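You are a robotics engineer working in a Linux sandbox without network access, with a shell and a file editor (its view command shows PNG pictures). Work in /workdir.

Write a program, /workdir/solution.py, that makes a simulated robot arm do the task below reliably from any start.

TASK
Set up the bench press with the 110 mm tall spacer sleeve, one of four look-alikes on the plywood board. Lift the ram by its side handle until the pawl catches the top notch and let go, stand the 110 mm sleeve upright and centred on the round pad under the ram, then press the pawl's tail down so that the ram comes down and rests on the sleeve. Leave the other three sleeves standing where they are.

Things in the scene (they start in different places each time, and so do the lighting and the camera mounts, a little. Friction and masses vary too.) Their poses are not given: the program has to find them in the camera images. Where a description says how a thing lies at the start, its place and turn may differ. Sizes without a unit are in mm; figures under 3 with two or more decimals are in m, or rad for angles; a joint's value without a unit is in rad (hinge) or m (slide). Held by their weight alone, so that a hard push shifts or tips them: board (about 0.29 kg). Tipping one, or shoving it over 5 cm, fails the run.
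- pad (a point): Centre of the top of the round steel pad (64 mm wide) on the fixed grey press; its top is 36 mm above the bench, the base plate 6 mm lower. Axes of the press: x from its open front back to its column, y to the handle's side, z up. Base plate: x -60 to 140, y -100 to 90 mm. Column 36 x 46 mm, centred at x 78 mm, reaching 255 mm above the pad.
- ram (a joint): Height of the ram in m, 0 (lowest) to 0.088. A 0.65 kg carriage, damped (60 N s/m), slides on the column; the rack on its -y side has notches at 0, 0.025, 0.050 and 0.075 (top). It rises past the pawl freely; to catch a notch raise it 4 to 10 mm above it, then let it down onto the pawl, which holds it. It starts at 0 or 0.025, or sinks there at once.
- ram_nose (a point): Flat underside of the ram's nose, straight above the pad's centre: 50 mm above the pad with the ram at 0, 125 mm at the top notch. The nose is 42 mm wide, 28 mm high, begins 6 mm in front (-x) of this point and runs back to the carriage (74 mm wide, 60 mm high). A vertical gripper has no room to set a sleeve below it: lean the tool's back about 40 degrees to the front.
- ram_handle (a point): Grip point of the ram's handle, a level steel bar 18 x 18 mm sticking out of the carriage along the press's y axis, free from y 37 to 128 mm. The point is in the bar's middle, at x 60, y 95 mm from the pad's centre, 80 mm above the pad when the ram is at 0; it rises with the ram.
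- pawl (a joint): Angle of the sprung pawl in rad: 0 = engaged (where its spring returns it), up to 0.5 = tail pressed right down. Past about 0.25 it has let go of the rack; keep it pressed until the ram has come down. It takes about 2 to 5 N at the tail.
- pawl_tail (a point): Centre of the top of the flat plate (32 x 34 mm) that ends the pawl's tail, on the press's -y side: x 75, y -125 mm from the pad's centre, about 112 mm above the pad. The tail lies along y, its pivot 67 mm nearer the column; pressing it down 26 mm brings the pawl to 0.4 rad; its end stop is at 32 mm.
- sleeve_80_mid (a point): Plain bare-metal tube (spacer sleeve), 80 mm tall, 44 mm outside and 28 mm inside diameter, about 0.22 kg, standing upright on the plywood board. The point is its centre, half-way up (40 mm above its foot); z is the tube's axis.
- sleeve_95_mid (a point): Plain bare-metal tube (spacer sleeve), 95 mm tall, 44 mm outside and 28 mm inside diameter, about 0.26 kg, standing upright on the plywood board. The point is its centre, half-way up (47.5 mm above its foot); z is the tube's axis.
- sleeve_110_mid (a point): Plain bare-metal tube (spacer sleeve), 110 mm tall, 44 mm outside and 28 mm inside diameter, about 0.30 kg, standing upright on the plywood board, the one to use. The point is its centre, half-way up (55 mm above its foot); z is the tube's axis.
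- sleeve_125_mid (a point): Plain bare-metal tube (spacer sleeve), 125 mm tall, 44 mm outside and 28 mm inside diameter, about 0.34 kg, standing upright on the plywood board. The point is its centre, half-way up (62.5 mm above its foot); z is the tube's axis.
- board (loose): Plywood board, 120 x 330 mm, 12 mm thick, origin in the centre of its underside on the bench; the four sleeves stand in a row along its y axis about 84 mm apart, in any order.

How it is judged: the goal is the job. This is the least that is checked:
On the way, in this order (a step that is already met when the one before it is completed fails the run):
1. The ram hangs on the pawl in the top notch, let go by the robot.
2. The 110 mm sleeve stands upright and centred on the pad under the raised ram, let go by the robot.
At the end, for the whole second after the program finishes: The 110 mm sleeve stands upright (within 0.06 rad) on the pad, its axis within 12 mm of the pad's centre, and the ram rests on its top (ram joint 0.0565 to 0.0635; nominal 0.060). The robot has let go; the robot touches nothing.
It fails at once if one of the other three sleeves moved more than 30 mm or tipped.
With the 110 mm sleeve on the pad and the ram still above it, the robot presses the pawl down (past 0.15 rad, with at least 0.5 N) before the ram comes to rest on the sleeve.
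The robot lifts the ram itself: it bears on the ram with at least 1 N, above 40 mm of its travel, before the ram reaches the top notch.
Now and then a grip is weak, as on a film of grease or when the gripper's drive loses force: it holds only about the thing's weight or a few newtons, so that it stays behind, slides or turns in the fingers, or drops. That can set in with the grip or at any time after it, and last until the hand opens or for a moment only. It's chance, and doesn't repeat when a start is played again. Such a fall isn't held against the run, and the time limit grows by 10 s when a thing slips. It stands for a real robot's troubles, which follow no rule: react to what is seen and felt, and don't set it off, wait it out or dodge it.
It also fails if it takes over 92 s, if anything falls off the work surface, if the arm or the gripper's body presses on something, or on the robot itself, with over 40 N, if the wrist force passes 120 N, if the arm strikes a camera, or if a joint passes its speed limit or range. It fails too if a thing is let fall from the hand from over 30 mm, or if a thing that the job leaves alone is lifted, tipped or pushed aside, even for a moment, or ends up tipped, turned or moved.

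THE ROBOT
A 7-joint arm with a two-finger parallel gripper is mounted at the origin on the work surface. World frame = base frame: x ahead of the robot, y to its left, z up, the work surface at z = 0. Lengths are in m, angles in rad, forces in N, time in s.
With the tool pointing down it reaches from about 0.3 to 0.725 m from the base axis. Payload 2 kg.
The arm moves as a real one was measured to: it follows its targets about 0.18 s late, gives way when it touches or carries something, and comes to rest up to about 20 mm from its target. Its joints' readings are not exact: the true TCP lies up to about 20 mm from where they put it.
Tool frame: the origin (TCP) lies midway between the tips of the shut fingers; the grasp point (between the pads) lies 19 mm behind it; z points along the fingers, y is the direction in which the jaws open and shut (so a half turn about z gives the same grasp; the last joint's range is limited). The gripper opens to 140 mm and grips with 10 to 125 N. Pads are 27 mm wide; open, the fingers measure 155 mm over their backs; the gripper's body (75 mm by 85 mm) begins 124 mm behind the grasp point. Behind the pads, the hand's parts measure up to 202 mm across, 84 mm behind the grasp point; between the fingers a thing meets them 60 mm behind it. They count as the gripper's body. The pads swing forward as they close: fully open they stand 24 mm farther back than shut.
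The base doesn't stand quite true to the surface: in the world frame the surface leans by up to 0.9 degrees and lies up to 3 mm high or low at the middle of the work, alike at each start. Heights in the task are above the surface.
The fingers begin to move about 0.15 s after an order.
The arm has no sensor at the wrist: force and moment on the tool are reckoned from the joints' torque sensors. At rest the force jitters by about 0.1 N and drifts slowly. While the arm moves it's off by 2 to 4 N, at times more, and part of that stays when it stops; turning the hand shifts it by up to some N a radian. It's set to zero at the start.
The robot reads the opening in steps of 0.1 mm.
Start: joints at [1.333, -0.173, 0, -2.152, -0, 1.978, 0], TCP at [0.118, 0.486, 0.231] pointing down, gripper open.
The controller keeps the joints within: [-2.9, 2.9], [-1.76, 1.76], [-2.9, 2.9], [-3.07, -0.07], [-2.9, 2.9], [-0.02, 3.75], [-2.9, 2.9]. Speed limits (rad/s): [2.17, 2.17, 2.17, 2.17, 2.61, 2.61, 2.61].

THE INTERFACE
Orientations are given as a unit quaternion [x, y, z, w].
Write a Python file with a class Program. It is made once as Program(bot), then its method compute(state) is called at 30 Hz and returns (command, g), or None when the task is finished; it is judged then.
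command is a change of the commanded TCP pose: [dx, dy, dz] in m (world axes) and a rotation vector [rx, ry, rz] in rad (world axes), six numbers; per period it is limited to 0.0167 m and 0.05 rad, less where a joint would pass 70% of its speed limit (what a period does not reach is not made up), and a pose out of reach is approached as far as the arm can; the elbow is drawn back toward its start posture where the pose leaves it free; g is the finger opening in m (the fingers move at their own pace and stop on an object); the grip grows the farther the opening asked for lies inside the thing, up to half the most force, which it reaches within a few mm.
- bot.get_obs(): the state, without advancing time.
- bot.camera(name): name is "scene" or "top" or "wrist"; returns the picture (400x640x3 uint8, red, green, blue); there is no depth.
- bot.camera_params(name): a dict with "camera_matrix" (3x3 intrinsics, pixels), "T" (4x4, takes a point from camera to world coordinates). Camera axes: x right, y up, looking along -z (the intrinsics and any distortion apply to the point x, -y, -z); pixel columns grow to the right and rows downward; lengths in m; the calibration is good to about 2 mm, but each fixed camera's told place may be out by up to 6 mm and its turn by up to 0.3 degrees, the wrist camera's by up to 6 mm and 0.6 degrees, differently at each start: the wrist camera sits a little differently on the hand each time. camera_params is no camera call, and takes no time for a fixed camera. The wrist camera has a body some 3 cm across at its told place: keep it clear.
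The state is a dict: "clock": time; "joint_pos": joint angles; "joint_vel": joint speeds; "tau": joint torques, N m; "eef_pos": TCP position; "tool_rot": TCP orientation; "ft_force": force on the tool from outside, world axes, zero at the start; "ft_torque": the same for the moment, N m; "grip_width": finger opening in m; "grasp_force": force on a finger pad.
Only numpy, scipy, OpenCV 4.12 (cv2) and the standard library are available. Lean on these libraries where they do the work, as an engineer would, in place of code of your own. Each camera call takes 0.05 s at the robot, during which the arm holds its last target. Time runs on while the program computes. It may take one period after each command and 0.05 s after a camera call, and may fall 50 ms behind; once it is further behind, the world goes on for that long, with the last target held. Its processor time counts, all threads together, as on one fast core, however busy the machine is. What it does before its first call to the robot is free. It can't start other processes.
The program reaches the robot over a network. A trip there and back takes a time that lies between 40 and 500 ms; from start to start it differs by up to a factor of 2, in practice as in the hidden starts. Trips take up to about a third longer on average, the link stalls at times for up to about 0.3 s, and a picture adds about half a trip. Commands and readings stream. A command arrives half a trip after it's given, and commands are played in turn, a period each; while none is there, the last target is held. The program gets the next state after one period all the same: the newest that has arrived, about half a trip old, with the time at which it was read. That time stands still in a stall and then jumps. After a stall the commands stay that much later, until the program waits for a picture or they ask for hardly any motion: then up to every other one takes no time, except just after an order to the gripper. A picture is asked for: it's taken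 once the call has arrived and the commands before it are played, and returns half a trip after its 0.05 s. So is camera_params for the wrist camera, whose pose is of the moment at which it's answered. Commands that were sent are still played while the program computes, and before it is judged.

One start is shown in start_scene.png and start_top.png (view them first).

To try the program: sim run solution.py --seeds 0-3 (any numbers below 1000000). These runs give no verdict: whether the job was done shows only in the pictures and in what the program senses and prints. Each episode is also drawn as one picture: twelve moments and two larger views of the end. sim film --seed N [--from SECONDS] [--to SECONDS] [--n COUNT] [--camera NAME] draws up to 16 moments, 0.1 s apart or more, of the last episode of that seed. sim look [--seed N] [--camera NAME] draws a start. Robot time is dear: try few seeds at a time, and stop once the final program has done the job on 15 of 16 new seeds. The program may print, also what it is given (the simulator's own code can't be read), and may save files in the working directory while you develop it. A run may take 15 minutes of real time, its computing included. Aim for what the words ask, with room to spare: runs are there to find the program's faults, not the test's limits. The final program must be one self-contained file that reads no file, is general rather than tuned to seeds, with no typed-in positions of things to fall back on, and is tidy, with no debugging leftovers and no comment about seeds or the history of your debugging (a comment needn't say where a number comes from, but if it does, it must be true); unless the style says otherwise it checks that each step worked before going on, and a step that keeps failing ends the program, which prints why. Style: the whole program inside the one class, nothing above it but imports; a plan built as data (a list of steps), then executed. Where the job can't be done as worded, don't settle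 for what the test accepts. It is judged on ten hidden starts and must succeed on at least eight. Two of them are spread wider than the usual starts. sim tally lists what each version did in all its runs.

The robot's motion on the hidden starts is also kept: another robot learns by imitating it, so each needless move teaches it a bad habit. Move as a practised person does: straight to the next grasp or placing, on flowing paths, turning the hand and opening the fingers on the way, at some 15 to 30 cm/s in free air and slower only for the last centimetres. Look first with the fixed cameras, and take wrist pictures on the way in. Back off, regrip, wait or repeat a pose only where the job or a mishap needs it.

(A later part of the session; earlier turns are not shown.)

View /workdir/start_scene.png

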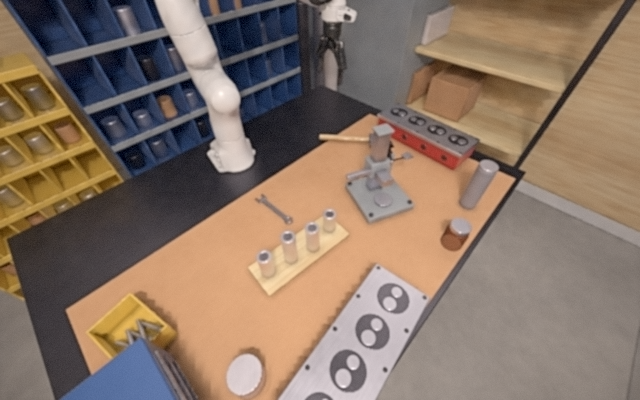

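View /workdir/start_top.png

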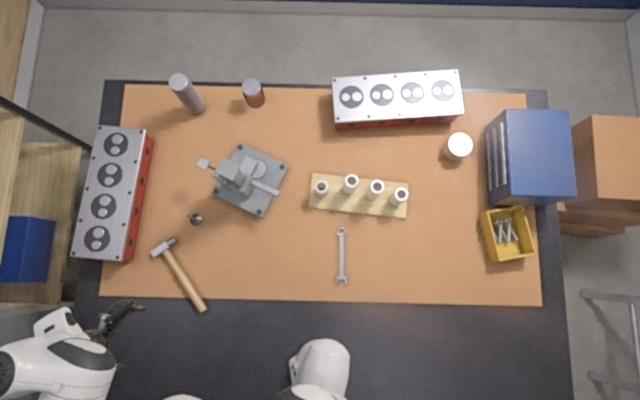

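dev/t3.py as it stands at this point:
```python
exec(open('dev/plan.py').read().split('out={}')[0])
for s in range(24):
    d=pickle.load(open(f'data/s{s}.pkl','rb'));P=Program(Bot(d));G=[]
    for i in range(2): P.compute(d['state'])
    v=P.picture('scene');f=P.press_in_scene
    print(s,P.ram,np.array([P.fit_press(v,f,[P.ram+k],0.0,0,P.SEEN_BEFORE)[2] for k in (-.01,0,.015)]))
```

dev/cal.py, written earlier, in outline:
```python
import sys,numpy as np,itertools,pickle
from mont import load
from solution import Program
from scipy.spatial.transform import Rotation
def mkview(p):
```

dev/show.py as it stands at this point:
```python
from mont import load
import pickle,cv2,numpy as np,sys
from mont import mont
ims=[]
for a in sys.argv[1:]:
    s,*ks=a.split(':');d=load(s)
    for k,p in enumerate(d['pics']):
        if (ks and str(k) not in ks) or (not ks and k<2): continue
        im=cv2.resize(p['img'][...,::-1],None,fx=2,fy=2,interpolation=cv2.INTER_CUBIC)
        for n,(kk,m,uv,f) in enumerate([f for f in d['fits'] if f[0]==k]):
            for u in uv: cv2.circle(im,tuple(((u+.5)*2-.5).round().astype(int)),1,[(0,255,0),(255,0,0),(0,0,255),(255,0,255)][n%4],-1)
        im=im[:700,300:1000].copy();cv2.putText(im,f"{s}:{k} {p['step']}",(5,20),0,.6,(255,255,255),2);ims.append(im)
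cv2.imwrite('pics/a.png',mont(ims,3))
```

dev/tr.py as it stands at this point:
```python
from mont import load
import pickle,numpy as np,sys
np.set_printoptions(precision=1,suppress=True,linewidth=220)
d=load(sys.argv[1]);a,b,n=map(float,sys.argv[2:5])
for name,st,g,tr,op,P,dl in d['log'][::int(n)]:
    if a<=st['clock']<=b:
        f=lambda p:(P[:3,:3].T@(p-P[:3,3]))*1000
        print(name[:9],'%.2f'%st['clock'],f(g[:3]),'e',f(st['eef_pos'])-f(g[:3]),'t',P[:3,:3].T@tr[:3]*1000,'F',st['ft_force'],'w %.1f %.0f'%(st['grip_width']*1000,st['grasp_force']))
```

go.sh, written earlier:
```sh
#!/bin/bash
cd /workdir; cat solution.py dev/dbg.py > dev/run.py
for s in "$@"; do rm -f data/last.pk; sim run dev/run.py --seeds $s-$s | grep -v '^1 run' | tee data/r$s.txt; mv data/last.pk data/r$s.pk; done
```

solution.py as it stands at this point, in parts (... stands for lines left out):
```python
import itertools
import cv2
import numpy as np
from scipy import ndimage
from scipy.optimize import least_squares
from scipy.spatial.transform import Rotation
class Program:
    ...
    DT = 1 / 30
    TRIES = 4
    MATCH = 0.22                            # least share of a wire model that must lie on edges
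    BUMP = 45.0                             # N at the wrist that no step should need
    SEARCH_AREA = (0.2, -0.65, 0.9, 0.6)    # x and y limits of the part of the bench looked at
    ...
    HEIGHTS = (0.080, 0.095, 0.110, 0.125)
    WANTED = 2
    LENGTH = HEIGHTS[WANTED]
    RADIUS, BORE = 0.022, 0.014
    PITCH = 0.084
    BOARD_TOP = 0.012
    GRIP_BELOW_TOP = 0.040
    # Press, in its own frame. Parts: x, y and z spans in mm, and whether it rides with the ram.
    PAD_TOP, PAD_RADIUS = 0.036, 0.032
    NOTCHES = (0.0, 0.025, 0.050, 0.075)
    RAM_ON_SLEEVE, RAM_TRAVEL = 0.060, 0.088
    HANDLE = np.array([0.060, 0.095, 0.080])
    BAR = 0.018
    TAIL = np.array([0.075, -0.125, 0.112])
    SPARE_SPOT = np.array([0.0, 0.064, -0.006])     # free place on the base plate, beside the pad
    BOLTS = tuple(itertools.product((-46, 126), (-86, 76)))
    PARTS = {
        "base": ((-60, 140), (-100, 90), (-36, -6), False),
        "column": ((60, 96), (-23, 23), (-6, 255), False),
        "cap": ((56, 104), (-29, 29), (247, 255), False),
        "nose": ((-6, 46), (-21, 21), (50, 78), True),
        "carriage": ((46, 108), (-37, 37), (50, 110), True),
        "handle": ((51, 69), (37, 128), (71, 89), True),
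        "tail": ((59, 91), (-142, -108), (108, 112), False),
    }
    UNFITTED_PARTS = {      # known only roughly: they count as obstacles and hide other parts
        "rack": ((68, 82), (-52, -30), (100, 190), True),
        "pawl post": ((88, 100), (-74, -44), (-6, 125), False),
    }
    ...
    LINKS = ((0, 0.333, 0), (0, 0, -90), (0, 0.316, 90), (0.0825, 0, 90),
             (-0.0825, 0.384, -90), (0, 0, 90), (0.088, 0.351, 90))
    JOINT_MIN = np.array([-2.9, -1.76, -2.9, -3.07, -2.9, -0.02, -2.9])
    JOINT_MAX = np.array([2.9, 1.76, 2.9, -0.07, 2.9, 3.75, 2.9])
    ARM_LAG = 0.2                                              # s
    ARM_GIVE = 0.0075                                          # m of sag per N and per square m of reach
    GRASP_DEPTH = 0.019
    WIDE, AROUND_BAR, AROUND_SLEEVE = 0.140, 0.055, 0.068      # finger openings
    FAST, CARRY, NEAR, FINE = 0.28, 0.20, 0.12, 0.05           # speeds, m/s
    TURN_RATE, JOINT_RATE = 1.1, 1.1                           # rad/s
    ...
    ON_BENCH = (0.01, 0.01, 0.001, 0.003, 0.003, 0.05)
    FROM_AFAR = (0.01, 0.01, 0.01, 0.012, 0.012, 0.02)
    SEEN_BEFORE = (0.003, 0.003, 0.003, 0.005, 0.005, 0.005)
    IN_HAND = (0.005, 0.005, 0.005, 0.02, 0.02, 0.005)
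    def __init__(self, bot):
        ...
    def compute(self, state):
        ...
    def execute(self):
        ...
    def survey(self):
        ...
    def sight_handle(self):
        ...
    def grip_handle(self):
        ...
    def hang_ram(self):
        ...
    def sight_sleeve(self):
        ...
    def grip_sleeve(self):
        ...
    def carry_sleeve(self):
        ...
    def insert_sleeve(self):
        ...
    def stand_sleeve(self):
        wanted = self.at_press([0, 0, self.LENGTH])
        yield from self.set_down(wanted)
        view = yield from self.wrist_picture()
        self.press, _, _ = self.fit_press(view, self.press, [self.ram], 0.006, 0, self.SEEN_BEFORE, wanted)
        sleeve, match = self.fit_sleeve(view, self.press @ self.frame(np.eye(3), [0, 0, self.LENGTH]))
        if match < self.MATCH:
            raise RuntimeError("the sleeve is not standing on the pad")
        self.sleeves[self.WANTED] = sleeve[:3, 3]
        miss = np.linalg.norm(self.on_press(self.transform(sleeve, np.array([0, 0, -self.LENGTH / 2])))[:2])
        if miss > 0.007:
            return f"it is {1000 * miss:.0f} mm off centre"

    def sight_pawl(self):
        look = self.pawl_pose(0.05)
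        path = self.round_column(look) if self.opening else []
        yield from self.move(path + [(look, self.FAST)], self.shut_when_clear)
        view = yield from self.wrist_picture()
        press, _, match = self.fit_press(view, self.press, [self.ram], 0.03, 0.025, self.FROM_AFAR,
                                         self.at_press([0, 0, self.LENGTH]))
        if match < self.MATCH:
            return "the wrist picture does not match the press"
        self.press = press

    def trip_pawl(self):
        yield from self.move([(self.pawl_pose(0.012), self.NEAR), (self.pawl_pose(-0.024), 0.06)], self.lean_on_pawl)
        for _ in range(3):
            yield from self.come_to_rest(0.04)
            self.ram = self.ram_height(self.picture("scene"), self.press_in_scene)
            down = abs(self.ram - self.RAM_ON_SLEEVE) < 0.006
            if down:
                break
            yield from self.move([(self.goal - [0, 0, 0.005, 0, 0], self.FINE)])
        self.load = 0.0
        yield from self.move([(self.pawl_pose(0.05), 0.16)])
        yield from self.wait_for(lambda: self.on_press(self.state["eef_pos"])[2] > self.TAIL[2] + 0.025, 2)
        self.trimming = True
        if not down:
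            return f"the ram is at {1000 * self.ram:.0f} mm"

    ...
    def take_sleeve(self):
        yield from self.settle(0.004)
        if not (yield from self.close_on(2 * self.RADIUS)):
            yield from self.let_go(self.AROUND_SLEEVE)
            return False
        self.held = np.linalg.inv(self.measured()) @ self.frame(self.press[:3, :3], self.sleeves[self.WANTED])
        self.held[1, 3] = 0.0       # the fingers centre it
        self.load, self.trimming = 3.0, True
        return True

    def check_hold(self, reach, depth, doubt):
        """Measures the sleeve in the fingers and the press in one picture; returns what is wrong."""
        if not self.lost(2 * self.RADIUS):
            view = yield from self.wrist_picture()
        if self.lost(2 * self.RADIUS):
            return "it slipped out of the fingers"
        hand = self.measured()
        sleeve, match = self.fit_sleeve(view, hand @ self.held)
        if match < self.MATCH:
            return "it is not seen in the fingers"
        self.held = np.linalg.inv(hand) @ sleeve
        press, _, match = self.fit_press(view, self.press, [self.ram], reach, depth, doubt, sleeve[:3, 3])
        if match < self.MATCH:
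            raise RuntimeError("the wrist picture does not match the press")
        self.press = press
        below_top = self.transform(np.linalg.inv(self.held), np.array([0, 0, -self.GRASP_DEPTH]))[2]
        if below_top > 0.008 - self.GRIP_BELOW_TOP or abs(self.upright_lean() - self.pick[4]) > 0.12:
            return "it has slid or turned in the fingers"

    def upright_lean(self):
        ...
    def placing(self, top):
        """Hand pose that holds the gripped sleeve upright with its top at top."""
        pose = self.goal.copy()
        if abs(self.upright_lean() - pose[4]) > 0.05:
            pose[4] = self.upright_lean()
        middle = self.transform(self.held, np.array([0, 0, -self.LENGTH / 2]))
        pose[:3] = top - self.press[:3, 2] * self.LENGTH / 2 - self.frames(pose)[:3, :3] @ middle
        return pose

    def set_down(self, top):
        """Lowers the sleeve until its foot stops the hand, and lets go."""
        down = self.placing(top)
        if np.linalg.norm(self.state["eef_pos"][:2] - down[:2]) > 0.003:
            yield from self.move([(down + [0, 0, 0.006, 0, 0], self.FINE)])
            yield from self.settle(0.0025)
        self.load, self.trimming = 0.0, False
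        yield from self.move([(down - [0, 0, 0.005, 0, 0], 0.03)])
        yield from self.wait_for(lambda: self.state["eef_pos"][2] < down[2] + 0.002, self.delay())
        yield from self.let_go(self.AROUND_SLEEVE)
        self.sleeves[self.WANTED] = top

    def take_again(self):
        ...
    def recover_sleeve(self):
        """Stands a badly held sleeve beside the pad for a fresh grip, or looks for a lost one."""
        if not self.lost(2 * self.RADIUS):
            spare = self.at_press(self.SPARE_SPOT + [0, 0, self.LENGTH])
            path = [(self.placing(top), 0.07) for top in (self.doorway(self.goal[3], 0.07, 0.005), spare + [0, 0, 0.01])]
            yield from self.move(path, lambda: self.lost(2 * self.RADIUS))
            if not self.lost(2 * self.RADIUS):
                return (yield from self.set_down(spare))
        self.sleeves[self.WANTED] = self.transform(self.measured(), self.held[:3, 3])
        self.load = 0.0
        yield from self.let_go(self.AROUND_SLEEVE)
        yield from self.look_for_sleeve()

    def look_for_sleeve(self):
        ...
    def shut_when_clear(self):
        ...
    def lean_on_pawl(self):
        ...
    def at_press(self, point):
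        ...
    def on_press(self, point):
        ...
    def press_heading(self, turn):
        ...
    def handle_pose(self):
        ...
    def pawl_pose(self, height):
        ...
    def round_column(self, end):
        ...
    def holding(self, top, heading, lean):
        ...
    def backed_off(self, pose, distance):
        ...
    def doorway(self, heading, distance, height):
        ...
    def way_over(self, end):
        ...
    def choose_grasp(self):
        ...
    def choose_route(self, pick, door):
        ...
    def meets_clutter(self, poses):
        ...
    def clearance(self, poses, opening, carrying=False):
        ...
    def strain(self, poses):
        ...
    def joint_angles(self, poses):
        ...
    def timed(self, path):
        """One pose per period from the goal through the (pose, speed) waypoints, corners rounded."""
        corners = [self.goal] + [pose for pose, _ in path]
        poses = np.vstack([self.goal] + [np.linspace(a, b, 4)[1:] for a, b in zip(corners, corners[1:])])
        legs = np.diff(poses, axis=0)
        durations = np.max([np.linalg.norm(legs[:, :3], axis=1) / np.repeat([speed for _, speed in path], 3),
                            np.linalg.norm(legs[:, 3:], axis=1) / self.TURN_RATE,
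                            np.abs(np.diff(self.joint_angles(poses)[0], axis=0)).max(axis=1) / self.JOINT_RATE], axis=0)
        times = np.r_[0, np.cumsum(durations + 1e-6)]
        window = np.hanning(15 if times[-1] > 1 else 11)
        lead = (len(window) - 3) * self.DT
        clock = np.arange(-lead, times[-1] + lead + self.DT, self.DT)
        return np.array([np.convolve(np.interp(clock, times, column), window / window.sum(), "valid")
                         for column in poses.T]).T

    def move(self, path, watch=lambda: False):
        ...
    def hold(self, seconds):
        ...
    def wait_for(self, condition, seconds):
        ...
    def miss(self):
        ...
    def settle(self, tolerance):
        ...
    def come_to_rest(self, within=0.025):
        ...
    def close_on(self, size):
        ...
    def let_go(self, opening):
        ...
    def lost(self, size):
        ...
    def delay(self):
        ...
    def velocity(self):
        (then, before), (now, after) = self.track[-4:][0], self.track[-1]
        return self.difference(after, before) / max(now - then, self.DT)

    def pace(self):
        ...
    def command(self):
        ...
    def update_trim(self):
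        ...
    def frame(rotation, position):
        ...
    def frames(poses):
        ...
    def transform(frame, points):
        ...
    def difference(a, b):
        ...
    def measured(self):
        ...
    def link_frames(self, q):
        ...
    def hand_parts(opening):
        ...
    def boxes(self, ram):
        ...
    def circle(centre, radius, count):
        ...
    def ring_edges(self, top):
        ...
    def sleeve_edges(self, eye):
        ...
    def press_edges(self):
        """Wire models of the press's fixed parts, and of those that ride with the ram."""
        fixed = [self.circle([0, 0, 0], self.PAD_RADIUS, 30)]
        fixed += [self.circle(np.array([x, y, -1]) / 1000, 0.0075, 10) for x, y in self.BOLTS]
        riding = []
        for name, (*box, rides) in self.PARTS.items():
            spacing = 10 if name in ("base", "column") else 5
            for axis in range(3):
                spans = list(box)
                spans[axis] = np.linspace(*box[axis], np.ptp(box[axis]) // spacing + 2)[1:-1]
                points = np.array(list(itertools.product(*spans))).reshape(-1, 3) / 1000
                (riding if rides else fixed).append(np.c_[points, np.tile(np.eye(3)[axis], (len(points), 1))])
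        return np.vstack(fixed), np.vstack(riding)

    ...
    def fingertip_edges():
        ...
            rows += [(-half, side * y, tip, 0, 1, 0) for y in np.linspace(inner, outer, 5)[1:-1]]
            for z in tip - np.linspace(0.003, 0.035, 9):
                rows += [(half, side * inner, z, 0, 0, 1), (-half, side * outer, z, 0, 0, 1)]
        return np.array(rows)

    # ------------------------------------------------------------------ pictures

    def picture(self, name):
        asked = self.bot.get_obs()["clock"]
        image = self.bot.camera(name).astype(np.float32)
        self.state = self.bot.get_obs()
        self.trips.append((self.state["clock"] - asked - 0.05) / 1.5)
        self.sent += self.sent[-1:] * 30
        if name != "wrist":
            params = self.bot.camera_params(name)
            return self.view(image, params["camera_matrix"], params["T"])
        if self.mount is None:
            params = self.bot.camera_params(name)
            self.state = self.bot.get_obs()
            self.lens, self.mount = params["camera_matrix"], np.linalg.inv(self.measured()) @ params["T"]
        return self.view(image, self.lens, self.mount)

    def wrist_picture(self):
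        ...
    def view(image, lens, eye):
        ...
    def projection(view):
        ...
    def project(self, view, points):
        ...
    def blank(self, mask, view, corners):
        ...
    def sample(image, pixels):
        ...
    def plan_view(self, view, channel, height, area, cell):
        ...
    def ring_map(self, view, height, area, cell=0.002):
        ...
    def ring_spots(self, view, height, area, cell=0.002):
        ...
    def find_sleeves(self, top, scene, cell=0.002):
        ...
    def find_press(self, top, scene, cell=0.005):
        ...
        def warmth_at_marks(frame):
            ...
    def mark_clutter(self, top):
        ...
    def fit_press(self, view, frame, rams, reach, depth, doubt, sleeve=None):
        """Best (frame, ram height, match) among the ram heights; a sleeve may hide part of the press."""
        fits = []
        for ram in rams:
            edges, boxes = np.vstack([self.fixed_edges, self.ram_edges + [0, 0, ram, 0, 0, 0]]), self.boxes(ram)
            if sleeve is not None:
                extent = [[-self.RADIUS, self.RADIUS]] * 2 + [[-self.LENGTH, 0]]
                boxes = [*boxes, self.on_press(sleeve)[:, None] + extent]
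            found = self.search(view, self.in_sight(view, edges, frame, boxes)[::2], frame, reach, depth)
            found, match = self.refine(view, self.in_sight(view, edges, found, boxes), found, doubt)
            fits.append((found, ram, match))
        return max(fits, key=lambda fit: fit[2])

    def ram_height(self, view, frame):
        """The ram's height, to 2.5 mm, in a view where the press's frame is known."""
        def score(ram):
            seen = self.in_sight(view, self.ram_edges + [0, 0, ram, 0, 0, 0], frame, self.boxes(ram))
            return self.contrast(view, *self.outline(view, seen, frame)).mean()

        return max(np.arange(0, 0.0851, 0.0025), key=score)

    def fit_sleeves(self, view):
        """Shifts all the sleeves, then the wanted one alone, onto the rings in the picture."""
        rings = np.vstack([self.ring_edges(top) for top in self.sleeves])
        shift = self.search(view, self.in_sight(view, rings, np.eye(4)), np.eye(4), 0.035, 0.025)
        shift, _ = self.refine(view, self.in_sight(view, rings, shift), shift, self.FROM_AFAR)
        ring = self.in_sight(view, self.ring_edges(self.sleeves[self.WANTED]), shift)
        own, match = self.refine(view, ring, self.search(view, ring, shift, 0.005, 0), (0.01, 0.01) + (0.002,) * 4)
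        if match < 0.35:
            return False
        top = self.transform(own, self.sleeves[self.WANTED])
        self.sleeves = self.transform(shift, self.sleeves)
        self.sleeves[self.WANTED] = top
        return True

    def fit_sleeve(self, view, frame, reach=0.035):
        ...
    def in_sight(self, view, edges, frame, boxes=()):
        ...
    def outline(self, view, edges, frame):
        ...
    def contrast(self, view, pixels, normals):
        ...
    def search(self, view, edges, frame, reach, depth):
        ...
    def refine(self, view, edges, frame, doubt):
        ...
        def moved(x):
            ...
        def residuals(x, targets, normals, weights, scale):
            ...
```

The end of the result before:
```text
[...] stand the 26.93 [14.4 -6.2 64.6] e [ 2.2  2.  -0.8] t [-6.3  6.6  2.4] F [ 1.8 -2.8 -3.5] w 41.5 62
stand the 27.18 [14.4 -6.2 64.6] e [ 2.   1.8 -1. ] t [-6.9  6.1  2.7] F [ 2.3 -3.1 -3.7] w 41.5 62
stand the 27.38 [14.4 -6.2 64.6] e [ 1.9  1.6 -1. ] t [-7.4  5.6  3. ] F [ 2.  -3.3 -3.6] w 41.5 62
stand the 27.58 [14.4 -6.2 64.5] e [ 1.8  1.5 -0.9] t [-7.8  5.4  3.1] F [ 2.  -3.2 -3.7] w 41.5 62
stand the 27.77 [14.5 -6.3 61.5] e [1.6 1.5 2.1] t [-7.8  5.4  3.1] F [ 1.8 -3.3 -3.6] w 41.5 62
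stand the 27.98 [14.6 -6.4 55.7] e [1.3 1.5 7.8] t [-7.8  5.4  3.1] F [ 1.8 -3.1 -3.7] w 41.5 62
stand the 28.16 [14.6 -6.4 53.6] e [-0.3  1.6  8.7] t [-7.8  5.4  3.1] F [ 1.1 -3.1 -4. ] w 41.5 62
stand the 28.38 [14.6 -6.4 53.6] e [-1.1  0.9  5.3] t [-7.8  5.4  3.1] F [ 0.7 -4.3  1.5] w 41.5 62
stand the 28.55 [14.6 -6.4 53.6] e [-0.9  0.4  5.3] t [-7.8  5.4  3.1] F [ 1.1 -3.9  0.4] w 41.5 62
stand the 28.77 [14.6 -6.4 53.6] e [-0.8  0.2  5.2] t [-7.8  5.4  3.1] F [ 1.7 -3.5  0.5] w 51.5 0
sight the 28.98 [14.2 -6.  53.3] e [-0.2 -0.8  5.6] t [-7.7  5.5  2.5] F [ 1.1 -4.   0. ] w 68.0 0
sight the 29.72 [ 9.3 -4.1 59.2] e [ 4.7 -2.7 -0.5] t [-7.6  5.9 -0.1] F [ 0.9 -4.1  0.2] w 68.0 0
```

```bash
cd /workdir; python3 - <<'E'
s=open('solution.py').read()
def rep(a,b):
    global s
    assert s.count(a)==1,a
    s=s.replace(a,b)
def sect(a,b,new):
    global s
    i=s.index(a);j=s.index(b,i);s=s[:i]+new+s[j:]
rep('"cap": ((56, 104), (-29, 29)','"cap": ((56, 100), (-27, 27)')
rep('((-6, 46), (-21, 21)','((-6, 50), (-21, 21)')
rep('((46, 108), (-37, 37)','((50, 106), (-36, 36)')
rep('((51, 69), (37, 128)','((51, 69), (36, 128)')
rep("/ 1000, 0.0075, 10)","/ 1000, 0.008, 12)")
rep("""        clock = np.arange(-lead, times[-1] + lead + self.DT, self.DT)
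""","""        braking = 0.3 if times[-1] > 1 else 1e-6       # the arm swings after a sharp stop from speed
        clock = np.arange(-lead, times[-1] + braking + lead + self.DT, self.DT)
        clock -= np.clip(clock - times[-1] + braking, 0, 2 * braking) ** 2 / (4 * braking)
""")
rep("self.track[-4:][0]","self.track[-5:][0]")
sect("    def ram_height(","    def fit_sleeves(","")
rep("""            self.ram = self.ram_height(self.picture("scene"), self.press_in_scene)
            down = abs(self.ram - self.RAM_ON_SLEEVE) < 0.006
""","""            _, self.ram, _ = self.fit_press(self.picture("scene"), self.press_in_scene, heights, 0, 0,
                                            self.SEEN_BEFORE, self.transform(self.press_in_scene, sleeve))
            down = self.ram == self.RAM_ON_SLEEVE
""")
rep("""        for _ in range(3):
            yield from self.come_to_rest(0.04)""","""        heights, sleeve = (0.0, 0.025, self.RAM_ON_SLEEVE, self.NOTCHES[-1]), np.array([0, 0, self.LENGTH])
        for _ in range(3):
            yield from self.come_to_rest(0.04)""")
rep("""            found = self.search(view, self.in_sight(view, edges, frame, boxes)[::2], frame, reach, depth)
""","""            found = self.search(view, self.in_sight(view, edges, frame, boxes)[::2], frame, reach, depth)
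""")
rep("down[:2]) > 0.003:","down[:2]) > 0.0045:")
rep("yield from self.settle(0.0025)","yield from self.settle(0.004)")
open('solution.py','w').write(s)
s=open('dev/dbg.py').read()
i=s.index("    def ram_height");j=s.index("    def picture",i);s=s[:i]+s[j:]
open('dev/dbg.py','w').write(s)
E
python3 dev/cal.py | grep -E "carr|nose x|cap"; python3 dev/t3.py | awk '{gsub(/[\[\]]/,"");printf "%.3f ", $4-$5}'; cat > dev/re.py <<'E'
from cal import *
for s in sys.argv[1:]:
    for k,p in enumerate(load(s)['pics']):
        if 'args' in p and len(p['args'][1])>1 and k>1:
            v=mkview(p);f,rams,a=p['args']
            if p['step'].startswith('hang') and int(s)<3: continue
            print(s,k,p['step'],p['ram'],np.array([P.fit_press(v,f,[r],*a)[2] for r in rams]))
E
mv dev/re.py dev/refit.py; python3 dev/refit.py 1 2 3 4 5
```

```text
cap x 56 -1 [0.22 0.35 0.41 0.47 0.45 0.41 0.38 0.3  0.21]
cap x 100 -1 [0.38 0.45 0.51 0.56 0.47 0.29 0.18 0.17 0.2 ]
cap y -27 2 [0.3  0.33 0.33 0.35 0.41 0.44 0.44 0.41 0.37]
cap y 27 -4 [0 0 0 0 0 0 0 0 0]
cap z 247 2 [0.3  0.33 0.38 0.42 0.47 0.52 0.55 0.48 0.5 ]
cap z 255 -1 [0.5  0.5  0.51 0.51 0.47 0.41 0.27 0.2  0.19]
nose x -6 0 [0.35 0.38 0.45 0.53 0.56 0.54 0.45 0.36 0.31]
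nose x 50 3 [0.32 0.35 0.45 0.49 0.48 0.47 0.41 0.71 0.7 ]
carriage x 50 0 [0.28 0.28 0.33 0.42 0.47 0.45 0.41 0.34 0.29]
carriage x 106 -2 [0.47 0.52 0.52 0.52 0.51 0.46 0.42 0.34 0.27]
carriage y -36 3 [0.22 0.25 0.31 0.37 0.39 0.46 0.48 0.49 0.41]
carriage y 36 1 [0.43 0.43 0.49 0.52 0.54 0.54 0.51 0.46 0.42]
carriage z 50 1 [0.48 0.49 0.5  0.5  0.51 0.52 0.5  0.48 0.46]
carriage z 110 -1 [0.44 0.45 0.46 0.47 0.45 0.44 0.44 0.42 0.4 ]
0.065 0.096 0.067 0.060 0.025 0.070 0.057 0.038 0.034 0.076 0.092 0.033 0.040 0.081 0.052 0.039 0.076 0.084 0.036 0.086 0.058 0.026 0.005 0.036 1 2 sight the handle 0.025 [0.344 0.451]
Traceback (most recent call last):
ValueError: not enough values to unpack (expected 2, got 0)

During handling of the above exception, another exception occurred:

Traceback (most recent call last):
  File "/workdir/dev/refit.py", line 7, in <module>
    print(s,k,p['step'],p['ram'],np.array([P.fit_press(v,f,[r],*a)[2] for r in rams]))
                                           ~~~~~~~~~~~^^^^^^^^^^^^
  File "/workdir/solution.py", line 921, in fit_press
    boxes = [*boxes, self.on_press(sleeve)[:, None] + extent]
                     ~~~~~~~~~~~~~^^^^^^^^
  File "/workdir/solution.py", line 391, in on_press
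    return self.transform(np.linalg.inv(self.press), point)
                          ~~~~~~~~~~~~~^^^^^^^^^^^^
numpy.linalg.LinAlgError: 0-dimensional array given. Array must be at least two-dimensional
```

```bash
cd /workdir; python3 - <<'E'
s=open('solution.py').read()
def rep(a,b):
    global s
    assert s.count(a)==1,a
    s=s.replace(a,b)
rep("self.on_press(sleeve)[:, None] + extent","sleeve[:, None] + extent")
rep('"""Best (frame, ram height, match) among the ram heights; a sleeve may hide part of the press."""','''"""Best (frame, ram height, match) among the ram heights.

        sleeve is the top, in the press's frame, of a sleeve that hides part of the press.
        """''')
rep("    SPARE_SPOT =","    SEAT = np.array([0, 0, LENGTH])                 # top of the sleeve when it stands on the pad\n    SPARE_SPOT =")
rep("""        wanted = self.at_press([0, 0, self.LENGTH])
        yield from self.set_down(wanted)
""","""        yield from self.set_down(self.at_press(self.SEAT))
""")
rep("self.SEEN_BEFORE, wanted)","self.SEEN_BEFORE, self.SEAT)")
rep("self.frame(np.eye(3), [0, 0, self.LENGTH]))","self.frame(np.eye(3), self.SEAT))")
rep("np.array([0, 0, -self.LENGTH / 2])))[:2])","-self.SEAT / 2))[:2])")
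rep("middle = self.transform(self.held, np.array([0, 0, -self.LENGTH / 2]))","middle = self.transform(self.held, -self.SEAT / 2)")
rep("""self.FROM_AFAR,
                                         self.at_press([0, 0, self.LENGTH]))""","self.FROM_AFAR, self.SEAT)")
rep("heights, sleeve = (0.0, 0.025, self.RAM_ON_SLEEVE, self.NOTCHES[-1]), np.array([0, 0, self.LENGTH])","heights = (*self.NOTCHES[:2], self.RAM_ON_SLEEVE, self.NOTCHES[-1])")
rep("self.transform(self.press_in_scene, sleeve))","self.SEAT)")
rep("        press, _, match = self.fit_press(view, self.press, [self.ram], reach, depth, doubt, sleeve[:3, 3])","        press, _, match = self.fit_press(view, self.press, [self.ram], reach, depth, doubt,\n                                         self.on_press(sleeve[:3, 3]))")
rep("self.SPARE_SPOT + [0, 0, self.LENGTH]","self.SPARE_SPOT + self.SEAT")
rep('"cap": ((56, 100), (-27, 27)','"cap": ((56, 100), (-26, 26)')
open('solution.py','w').write(s)
E
sed -i 's/v=mkview(p);f,rams,a=p\[.args.\]/v=mkview(p);f,rams,a=p["args"];a=a[:3]/' dev/refit.py; python3 dev/refit.py 3 4 5; dev/go.sh 6 7 8 9 | grep -v "^   *press d"
```

```text
3 2 sight the handle 0.025 [0.398 0.545]
3 3 hang the ram on the top notch 0.075 [0.353 0.35  0.423 0.541]
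4 2 sight the handle 0.025 [0.361 0.463]
4 3 hang the ram on the top notch 0.075 [0.293 0.314 0.399 0.465]
5 2 sight the handle 0.025 [0.449 0.502]
5 3 hang the ram on the top notch 0.075 [0.316 0.406 0.469 0.529]
seed 6: ran (35.71 s, 1.7 s of it while the program computed)
  peaks (forces smoothed over 0.04 s; joint_speed as a share of its limit): {'wrist_N': 17.44, 'joint_speed': 0.45}
  printed:
    0.0 survey the bench
       pic 0.19 moved 0.0   pic 0.20 moved 0.0   press d [-1.  -1.3 -0.4] rot [ 0.1 -0.1  1.9] ram 0.0 m [0.48, 0.45]
    0.7 sight the handle
       pic 0.31 moved 2.0   press d [16.7 -7.5  2.6] rot [ 0.7 -1.5 -0.8] ram 0.0 m [0.42, 0.32]
    4.9 grip the handle
    7.0 hang the ram on the top notch
       pic 0.26 moved 0.3   press d [-1.1  1.3  1.5] rot [-0.4 -0.1 -0.1] ram 0.075 m [0.25, 0.27, 0.34, 0.43]
    10.4 sight the sleeve
       pic 0.33 moved 4.5   sleeves d [ -0.6  -5.6 -12.2] [ -2.3  -6.5 -11.1] m 0.60 0.64 pick [ 68.4 -40. ]
    14.4 grip the sleeve
    17.2 carry the sleeve to the press
       pic 0.37 moved 4.3   sleeve d [-0.4 -2.5  4.9] rot [-1.4  0.7  0. ] onpress [-47.1  67.3 138.8] [-44.   70.8  28.8] m [0.62]
    21.5 bring the sleeve under the ram
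       pic 0.26 moved 1.0   sleeve d [-0.5  0.3 -0.5] rot [-0.3 -0.3  0. ] onpress [  1.6   2.1 116.7] [0.7 3.1 6.7] m [0.49, 0.33, 0.42, 0.27, 0.29, 0.43, 0.32]
    24.2 stand the sleeve on the pad
       pic 0.26 moved 0.9   press d [ 0.4 -0.2  2.3] rot [-0.  -0.4  0.2] ram 0.075 m [0.43]
       sleeve d [-1.3 -1.5  0.8] rot [0.2 0.1 0. ] onpress [  0.6   1.9 110.8] [0.9 1.7 0.8] m [0.54]
    27.6 sight the pawl
       pic 0.28 moved 5.0   press d [7.7 0.6 8.7] rot [ 0.1 -1.3 -0.1] ram 0.075 m [0.44]
    31.1 trip the pawl
       pic 0.22 moved 0.2   press d [ 0.8 -2.   0.8] rot [-0.1  0.  -0.2] ram 0.06 m [0.36, 0.4, 0.46, 0.41]
    Done: the ram rests on the 110 mm sleeve.
seed 6 drawn, picture: /workdir/pics/film_35_6.png
seed 7: ran (31.64 s, 1.42 s of it while the program computed)
  peaks (forces smoothed over 0.04 s; joint_speed as a share of its limit): {'wrist_N': 16.49, 'joint_speed': 0.46}
  printed:
    0.0 survey the bench
       pic 0.11 moved 0.0   pic 0.14 moved 0.0   press d [-1.2 -1.1 -0.5] rot [ 0.1 -0.2  0.1] ram 0.025 m [0.45, 0.5]
    0.5 sight the handle
       pic 0.23 moved 1.9   press d [14.2 -9.5  0.3] rot [-0.  -0.7 -0.5] ram 0.025 m [0.39, 0.56]
    4.8 grip the handle
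    6.7 hang the ram on the top notch
       pic 0.15 moved 0.4   press d [-1.3  1.1  1.5] rot [-0.3 -0.2 -0.3] ram 0.075 m [0.31, 0.31, 0.45, 0.51]
    9.7 sight the sleeve
       pic 0.29 moved 3.3   sleeves d [ -0.3  -0.9 -15.3] [ -2.4  -2.1 -12.8] m 0.60 0.72 pick [ 71.6 -40. ]
    13.7 grip the sleeve
    16.0 carry the sleeve to the press
       pic 0.14 moved 1.2   sleeve d [ 1.2 -6.   7.1] rot [-0.6  1.3 -0. ] onpress [-39.   70.2 141. ] [-39.7  72.9  31.1] m [0.59]
    19.4 bring the sleeve under the ram
       pic 0.14 moved 1.7   sleeve d [-0.4  1.5 -0.8] rot [-0.5 -0.1  0. ] onpress [  2.4  -1.6 115. ] [1.3 2.1 5.1] m [0.52]
    22.1 stand the sleeve on the pad
       pic 0.17 moved 0.7   press d [ 0.6 -0.6  0.6] rot [-0.2 -0.1  0. ] ram 0.075 m [0.44]
       sleeve d [-2.3  4.8  1.9] rot [-1.1  0.4 -0. ] onpress [  4.4  -3.  111.9] [ 3.9 -0.8  1.9] m [0.54]
    23.8 sight the pawl
       pic 0.17 moved 1.0   press d [7.7 0.8 8.4] rot [-0.6 -0.9 -0.3] ram 0.075 m [0.42]
    27.2 trip the pawl
       pic 0.20 moved 0.6   press d [-0.3 -0.1  0.4] rot [ 0.3  0.3 -0.2] ram 0.06 m [0.36, 0.39, 0.46, 0.43]
    Done: the ram rests on the 110 mm sleeve.
seed 7 drawn, picture: /workdir/pics/film_36_7.png
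seed 8: ran (34.04 s, 1.52 s of it while the program computed)
  peaks (forces smoothed over 0.04 s; joint_speed as a share of its limit): {'wrist_N': 15.85, 'joint_speed': 0.49}
  printed:
    0.0 survey the bench
       pic 0.16 moved 0.0   pic 0.18 moved 0.0   press d [-1.7  2.6 -0.4] rot [ 0.1 -0.1 -0.9] ram 0.025 m [0.46, 0.49]
    0.6 sight the handle
       pic 0.32 moved 2.0   press d [17.  -1.8  0.2] rot [ 0.8 -0.8 -0.4] ram 0.025 m [0.38, 0.43]
    4.7 grip the handle
    6.8 hang the ram on the top notch
       pic 0.23 moved 0.4   press d [-1.3  1.4  1.4] rot [-0.1 -0.2  0. ] ram 0.075 m [0.28, 0.33, 0.39, 0.39]
    10.1 sight the sleeve
       pic 0.32 moved 4.8   sleeves d [  1.1  -0.6 -12.6] [ -1.4  -2.3 -10.5] m 0.54 0.51 pick [ 74.1 -40. ]
    14.2 grip the sleeve
    16.7 carry the sleeve to the press
       pic 0.30 moved 6.6   sleeve d [ 2.4 -4.9  6.2] rot [-0.9 -0.5 -0. ] onpress [-55.4  61.1 135.9] [-54.1  64.   25.9] m [0.54]
    21.0 bring the sleeve under the ram
       pic 0.21 moved 1.7   sleeve d [1.1 0.1 0.5] rot [-0.3  0.4 -0. ] onpress [  0.5   2.9 118.4] [1.2 3.9 8.4] m [0.55]
    23.7 stand the sleeve on the pad
       pic 0.22 moved 0.8   press d [0.6 0.4 1.6] rot [-0.2 -0.2  0.2] ram 0.075 m [0.43]
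       sleeve d [-3.4 -2.2  0.1] rot [-0.1 -0.1 -0. ] onpress [  3.2   2.5 110.1] [2.9 2.7 0.1] m [0.54]
    25.9 sight the pawl
       pic 0.29 moved 3.7   press d [7.1 4.1 7.4] rot [ 0.7 -1.2 -0.8] ram 0.075 m [0.42]
    29.4 trip the pawl
       pic 0.22 moved 1.0   press d [ 4.  -3.5  5.2] rot [-0.1 -0.4 -0. ] ram 0.06 m [0.36, 0.4, 0.43, 0.4]
    Done: the ram rests on the 110 mm sleeve.
seed 8 drawn, picture: /workdir/pics/film_37_8.png
seed 9: ran (30.97 s, 1.29 s of it while the program computed)
  peaks (forces smoothed over 0.04 s; joint_speed as a share of its limit): {'wrist_N': 14.14, 'joint_speed': 0.49}
  printed:
    0.0 survey the bench
       pic 0.11 moved 0.0   pic 0.13 moved 0.0   press d [ 1.8 -1.8 -0.5] rot [ 0.2 -0.2 -1.9] ram 0.025 m [0.5, 0.53]
    0.5 sight the handle
       pic 0.16 moved 2.2   press d [  9.4 -13.6  -2.1] rot [-0.7 -0.8 -1. ] ram 0.025 m [0.42, 0.47]
    4.2 grip the handle
    6.1 hang the ram on the top notch
       pic 0.14 moved 0.1   press d [-1.   2.1  1. ] rot [-0.1  0.1  0. ] ram 0.075 m [0.25, 0.29, 0.38, 0.47]
    9.2 sight the sleeve
       pic 0.21 moved 3.7   sleeves d [ -5.6  -9.9 -14.6] [ -8.8 -10.4 -12.7] m 0.61 0.63 pick [ 55.9 -40. ]
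    12.9 grip the sleeve
    15.2 carry the sleeve to the press
       pic 0.17 moved 5.5   sleeve d [ 1.  -2.2  5.8] rot [-1.4  0.7  0. ] onpress [-63.3  49.  131.2] [-62.3  52.5  21.3] m [0.61]
    19.3 bring the sleeve under the ram
       pic 0.21 moved 1.3   sleeve d [-0.   0.  -0.2] rot [0. 0. 0.] onpress [  0.7   2.8 117.2] [2.3 2.4 7.2] m [0.54]
    22.0 stand the sleeve on the pad
       pic 0.14 moved 1.1   press d [-0.5  0.6  0.2] rot [-0.2 -0.2 -0.1] ram 0.075 m [0.45]
       sleeve d [-0.7 -4.1 -0.2] rot [ 1.3  1.  -0. ] onpress [ -1.3   4.  109.6] [ 1.5  2.7 -0.3] m [0.58]
    23.4 sight the pawl
       pic 0.23 moved 2.4   press d [9.9 1.9 4.5] rot [ 0.6 -0.3  0. ] ram 0.075 m [0.34]
    26.7 trip the pawl
       pic 0.14 moved 0.6   press d [-1.3  0.9 -2.1] rot [ 0.1  0.1 -0.2] ram 0.06 m [0.42, 0.43, 0.55, 0.46]
    Done: the ram rests on the 110 mm sleeve.
seed 9 drawn, picture: /workdir/pics/film_38_9.png
```

```bash
cd /workdir; python3 dev/show.py 8:3:4:10 8:9 9:4 7:7; python3 dev/tr.py 8 12.6 14.4 3; python3 dev/tr.py 8 19.5 21.3 3; cat > dev/cal2.py <<'E'
from cal import *
R=np.arange(12.5,24,.5);A=[]
for s in range(1,10):
    for p in load(s)['pics']:
        if 'sleeve' in p:
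            v=mkview(p);f=p['sleeve'];row=[]
            for r in R:
                e=P.in_sight(v,P.circle([0,0,0],r/1e3,72),f);e=e[np.abs(P.outline(v,e,f)[1][:,0])>.6]
                row.append(P.contrast(v,*P.outline(v,e,f)).mean() if len(e) else np.nan)
            A.append(row)
print(np.c_[R,np.nanmean(A,0)].T)
E
python3 dev/cal2.py
```

View /workdir/pics/a.png

```text
sight the 12.68 [-157.8  512.3  124.8] e [ 59.1 -85.2  18.5] t [-2.7 -4.   1.8] F [ 1.1  1.  -2.6] w 68.0 0
sight the 12.78 [-160.1  516.2  124.2] e [ 48.4 -67.9  14.1] t [-2.7 -4.   1.8] F [ 1.2  2.3 -2.8] w 68.0 0
sight the 12.88 [-161.1  517.8  123.9] e [ 38.9 -52.9   9.1] t [-2.7 -4.   1.8] F [-0.5  1.5 -3. ] w 68.0 0
sight the 12.98 [-161.3  518.3  123.8] e [ 28.8 -37.3   3.3] t [-2.7 -4.   1.9] F [ 0.9  1.3 -3.2] w 68.0 0
sight the 13.09 [-161.4  518.3  123.8] e [ 20.4 -24.8  -1.2] t [-2.8 -4.   1.9] F [-0.7  1.2 -3.9] w 68.0 0
sight the 13.18 [-161.4  518.3  123.8] e [ 15.2 -17.   -3.7] t [-2.8 -4.   1.9] F [ 1.4  1.9 -3.7] w 68.0 0
sight the 13.29 [-161.4  518.3  123.8] e [ 8.8 -9.3 -5.7] t [-2.8 -4.   1.9] F [ 0.9  2.  -4.1] w 68.0 0
sight the 13.39 [-161.4  518.3  123.8] e [ 3.9 -5.7 -6. ] t [-2.8 -4.   1.9] F [ 0.5 -0.2 -3.3] w 68.0 0
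sight the 13.45 [-161.4  518.3  123.8] e [ 1.3 -4.8 -5.8] t [-2.8 -4.   1.9] F [ 1.   1.  -2.5] w 68.0 0
sight the 13.58 [-161.4  518.3  123.8] e [-2.  -4.  -5.4] t [-2.8 -4.   1.9] F [ 0.5  0.9 -2.4] w 68.0 0
grip the  14.29 [-161.4  518.2  123.6] e [ 0.7 -6.4 -1.4] t [-2.9 -2.5  2.3] F [ 1.   2.  -3.3] w 68.0 0
grip the  14.40 [-161.6  516.6  121.1] e [ 1.1 -4.6  1.2] t [-3.1 -1.   2.7] F [ 1.4  2.  -3.4] w 68.0 0
carry the 19.50 [-54.8  74.8  77.6] e [-53.8  75.8   1.2] t [ 3.9 -1.2  3.6] F [ 2.7  1.9 -5.5] w 41.5 62
carry the 19.58 [-49.5  65.3  77.6] e [-50.6  70.4   1.1] t [ 3.9 -1.2  3.6] F [ 3.1  1.  -5.5] w 41.5 62
carry the 19.70 [-45.7  58.6  77.5] e [-42.2  56.3   0.9] t [ 3.9 -1.2  3.6] F [ 1.8  1.2 -5.6] w 41.5 62
carry the 19.77 [-43.6  54.9  77.5] e [-37.6  48.5   0.8] t [ 4.  -1.2  3.6] F [ 2.9  0.5 -5.9] w 41.5 62
carry the 19.88 [-42.7  53.4  77.5] e [-26.9  31.    0.5] t [ 4.  -1.2  3.6] F [ 1.   1.7 -4.8] w 41.5 62
carry the 20.00 [-42.6  53.1  77.5] e [-16.8  15.3  -0.1] t [ 4.  -1.1  3.6] F [ 2.3  1.8 -6.5] w 41.5 62
carry the 20.08 [-42.6  53.   77.5] e [-10.8   6.4  -0.6] t [ 4.  -1.1  3.6] F [ 1.6  1.8 -4.4] w 41.5 62
carry the 20.19 [-42.6  53.   77.5] e [-5.  -2.  -0.8] t [ 4.  -1.1  3.6] F [ 3.1  1.1 -5. ] w 41.5 62
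carry the 20.27 [-42.6  53.   77.5] e [-2.2 -6.  -0.8] t [ 4.  -1.1  3.6] F [ 3.8  0.3 -5. ] w 41.5 62
carry the 20.38 [-42.6  53.   77.5] e [-0.3 -8.3 -0.7] t [ 4.  -1.1  3.6] F [ 3.  -0.7 -5.1] w 41.5 62
bring the 20.49 [-50.4  47.2  87.1] e [ 0.1 -7.8 -1. ] t [ 4.1 -0.8  4.1] F [ 3.  -1.1 -4.8] w 41.5 62
bring the 21.23 [-50.   46.9  86.6] e [-0.4 -1.7 -3.5] t [ 4.1 -0.3  5.2] F [ 2.2  0.9 -4.6] w 41.5 62
[[12.5   13.    13.5   14.    14.5   15.    15.5   16.    16.5   17.    17.5   18.    18.5   19.    19.5   20.    20.5   21.    21.5   22.    22.5   23.    23.5  ]
 [ 0.432  0.507  0.565  0.583  0.558  0.504  0.426  0.315  0.308  0.315  0.334  0.366  0.413  0.468  0.51   0.534  0.553  0.638  0.675  0.666  0.604  0.504  0.38 ]]
```

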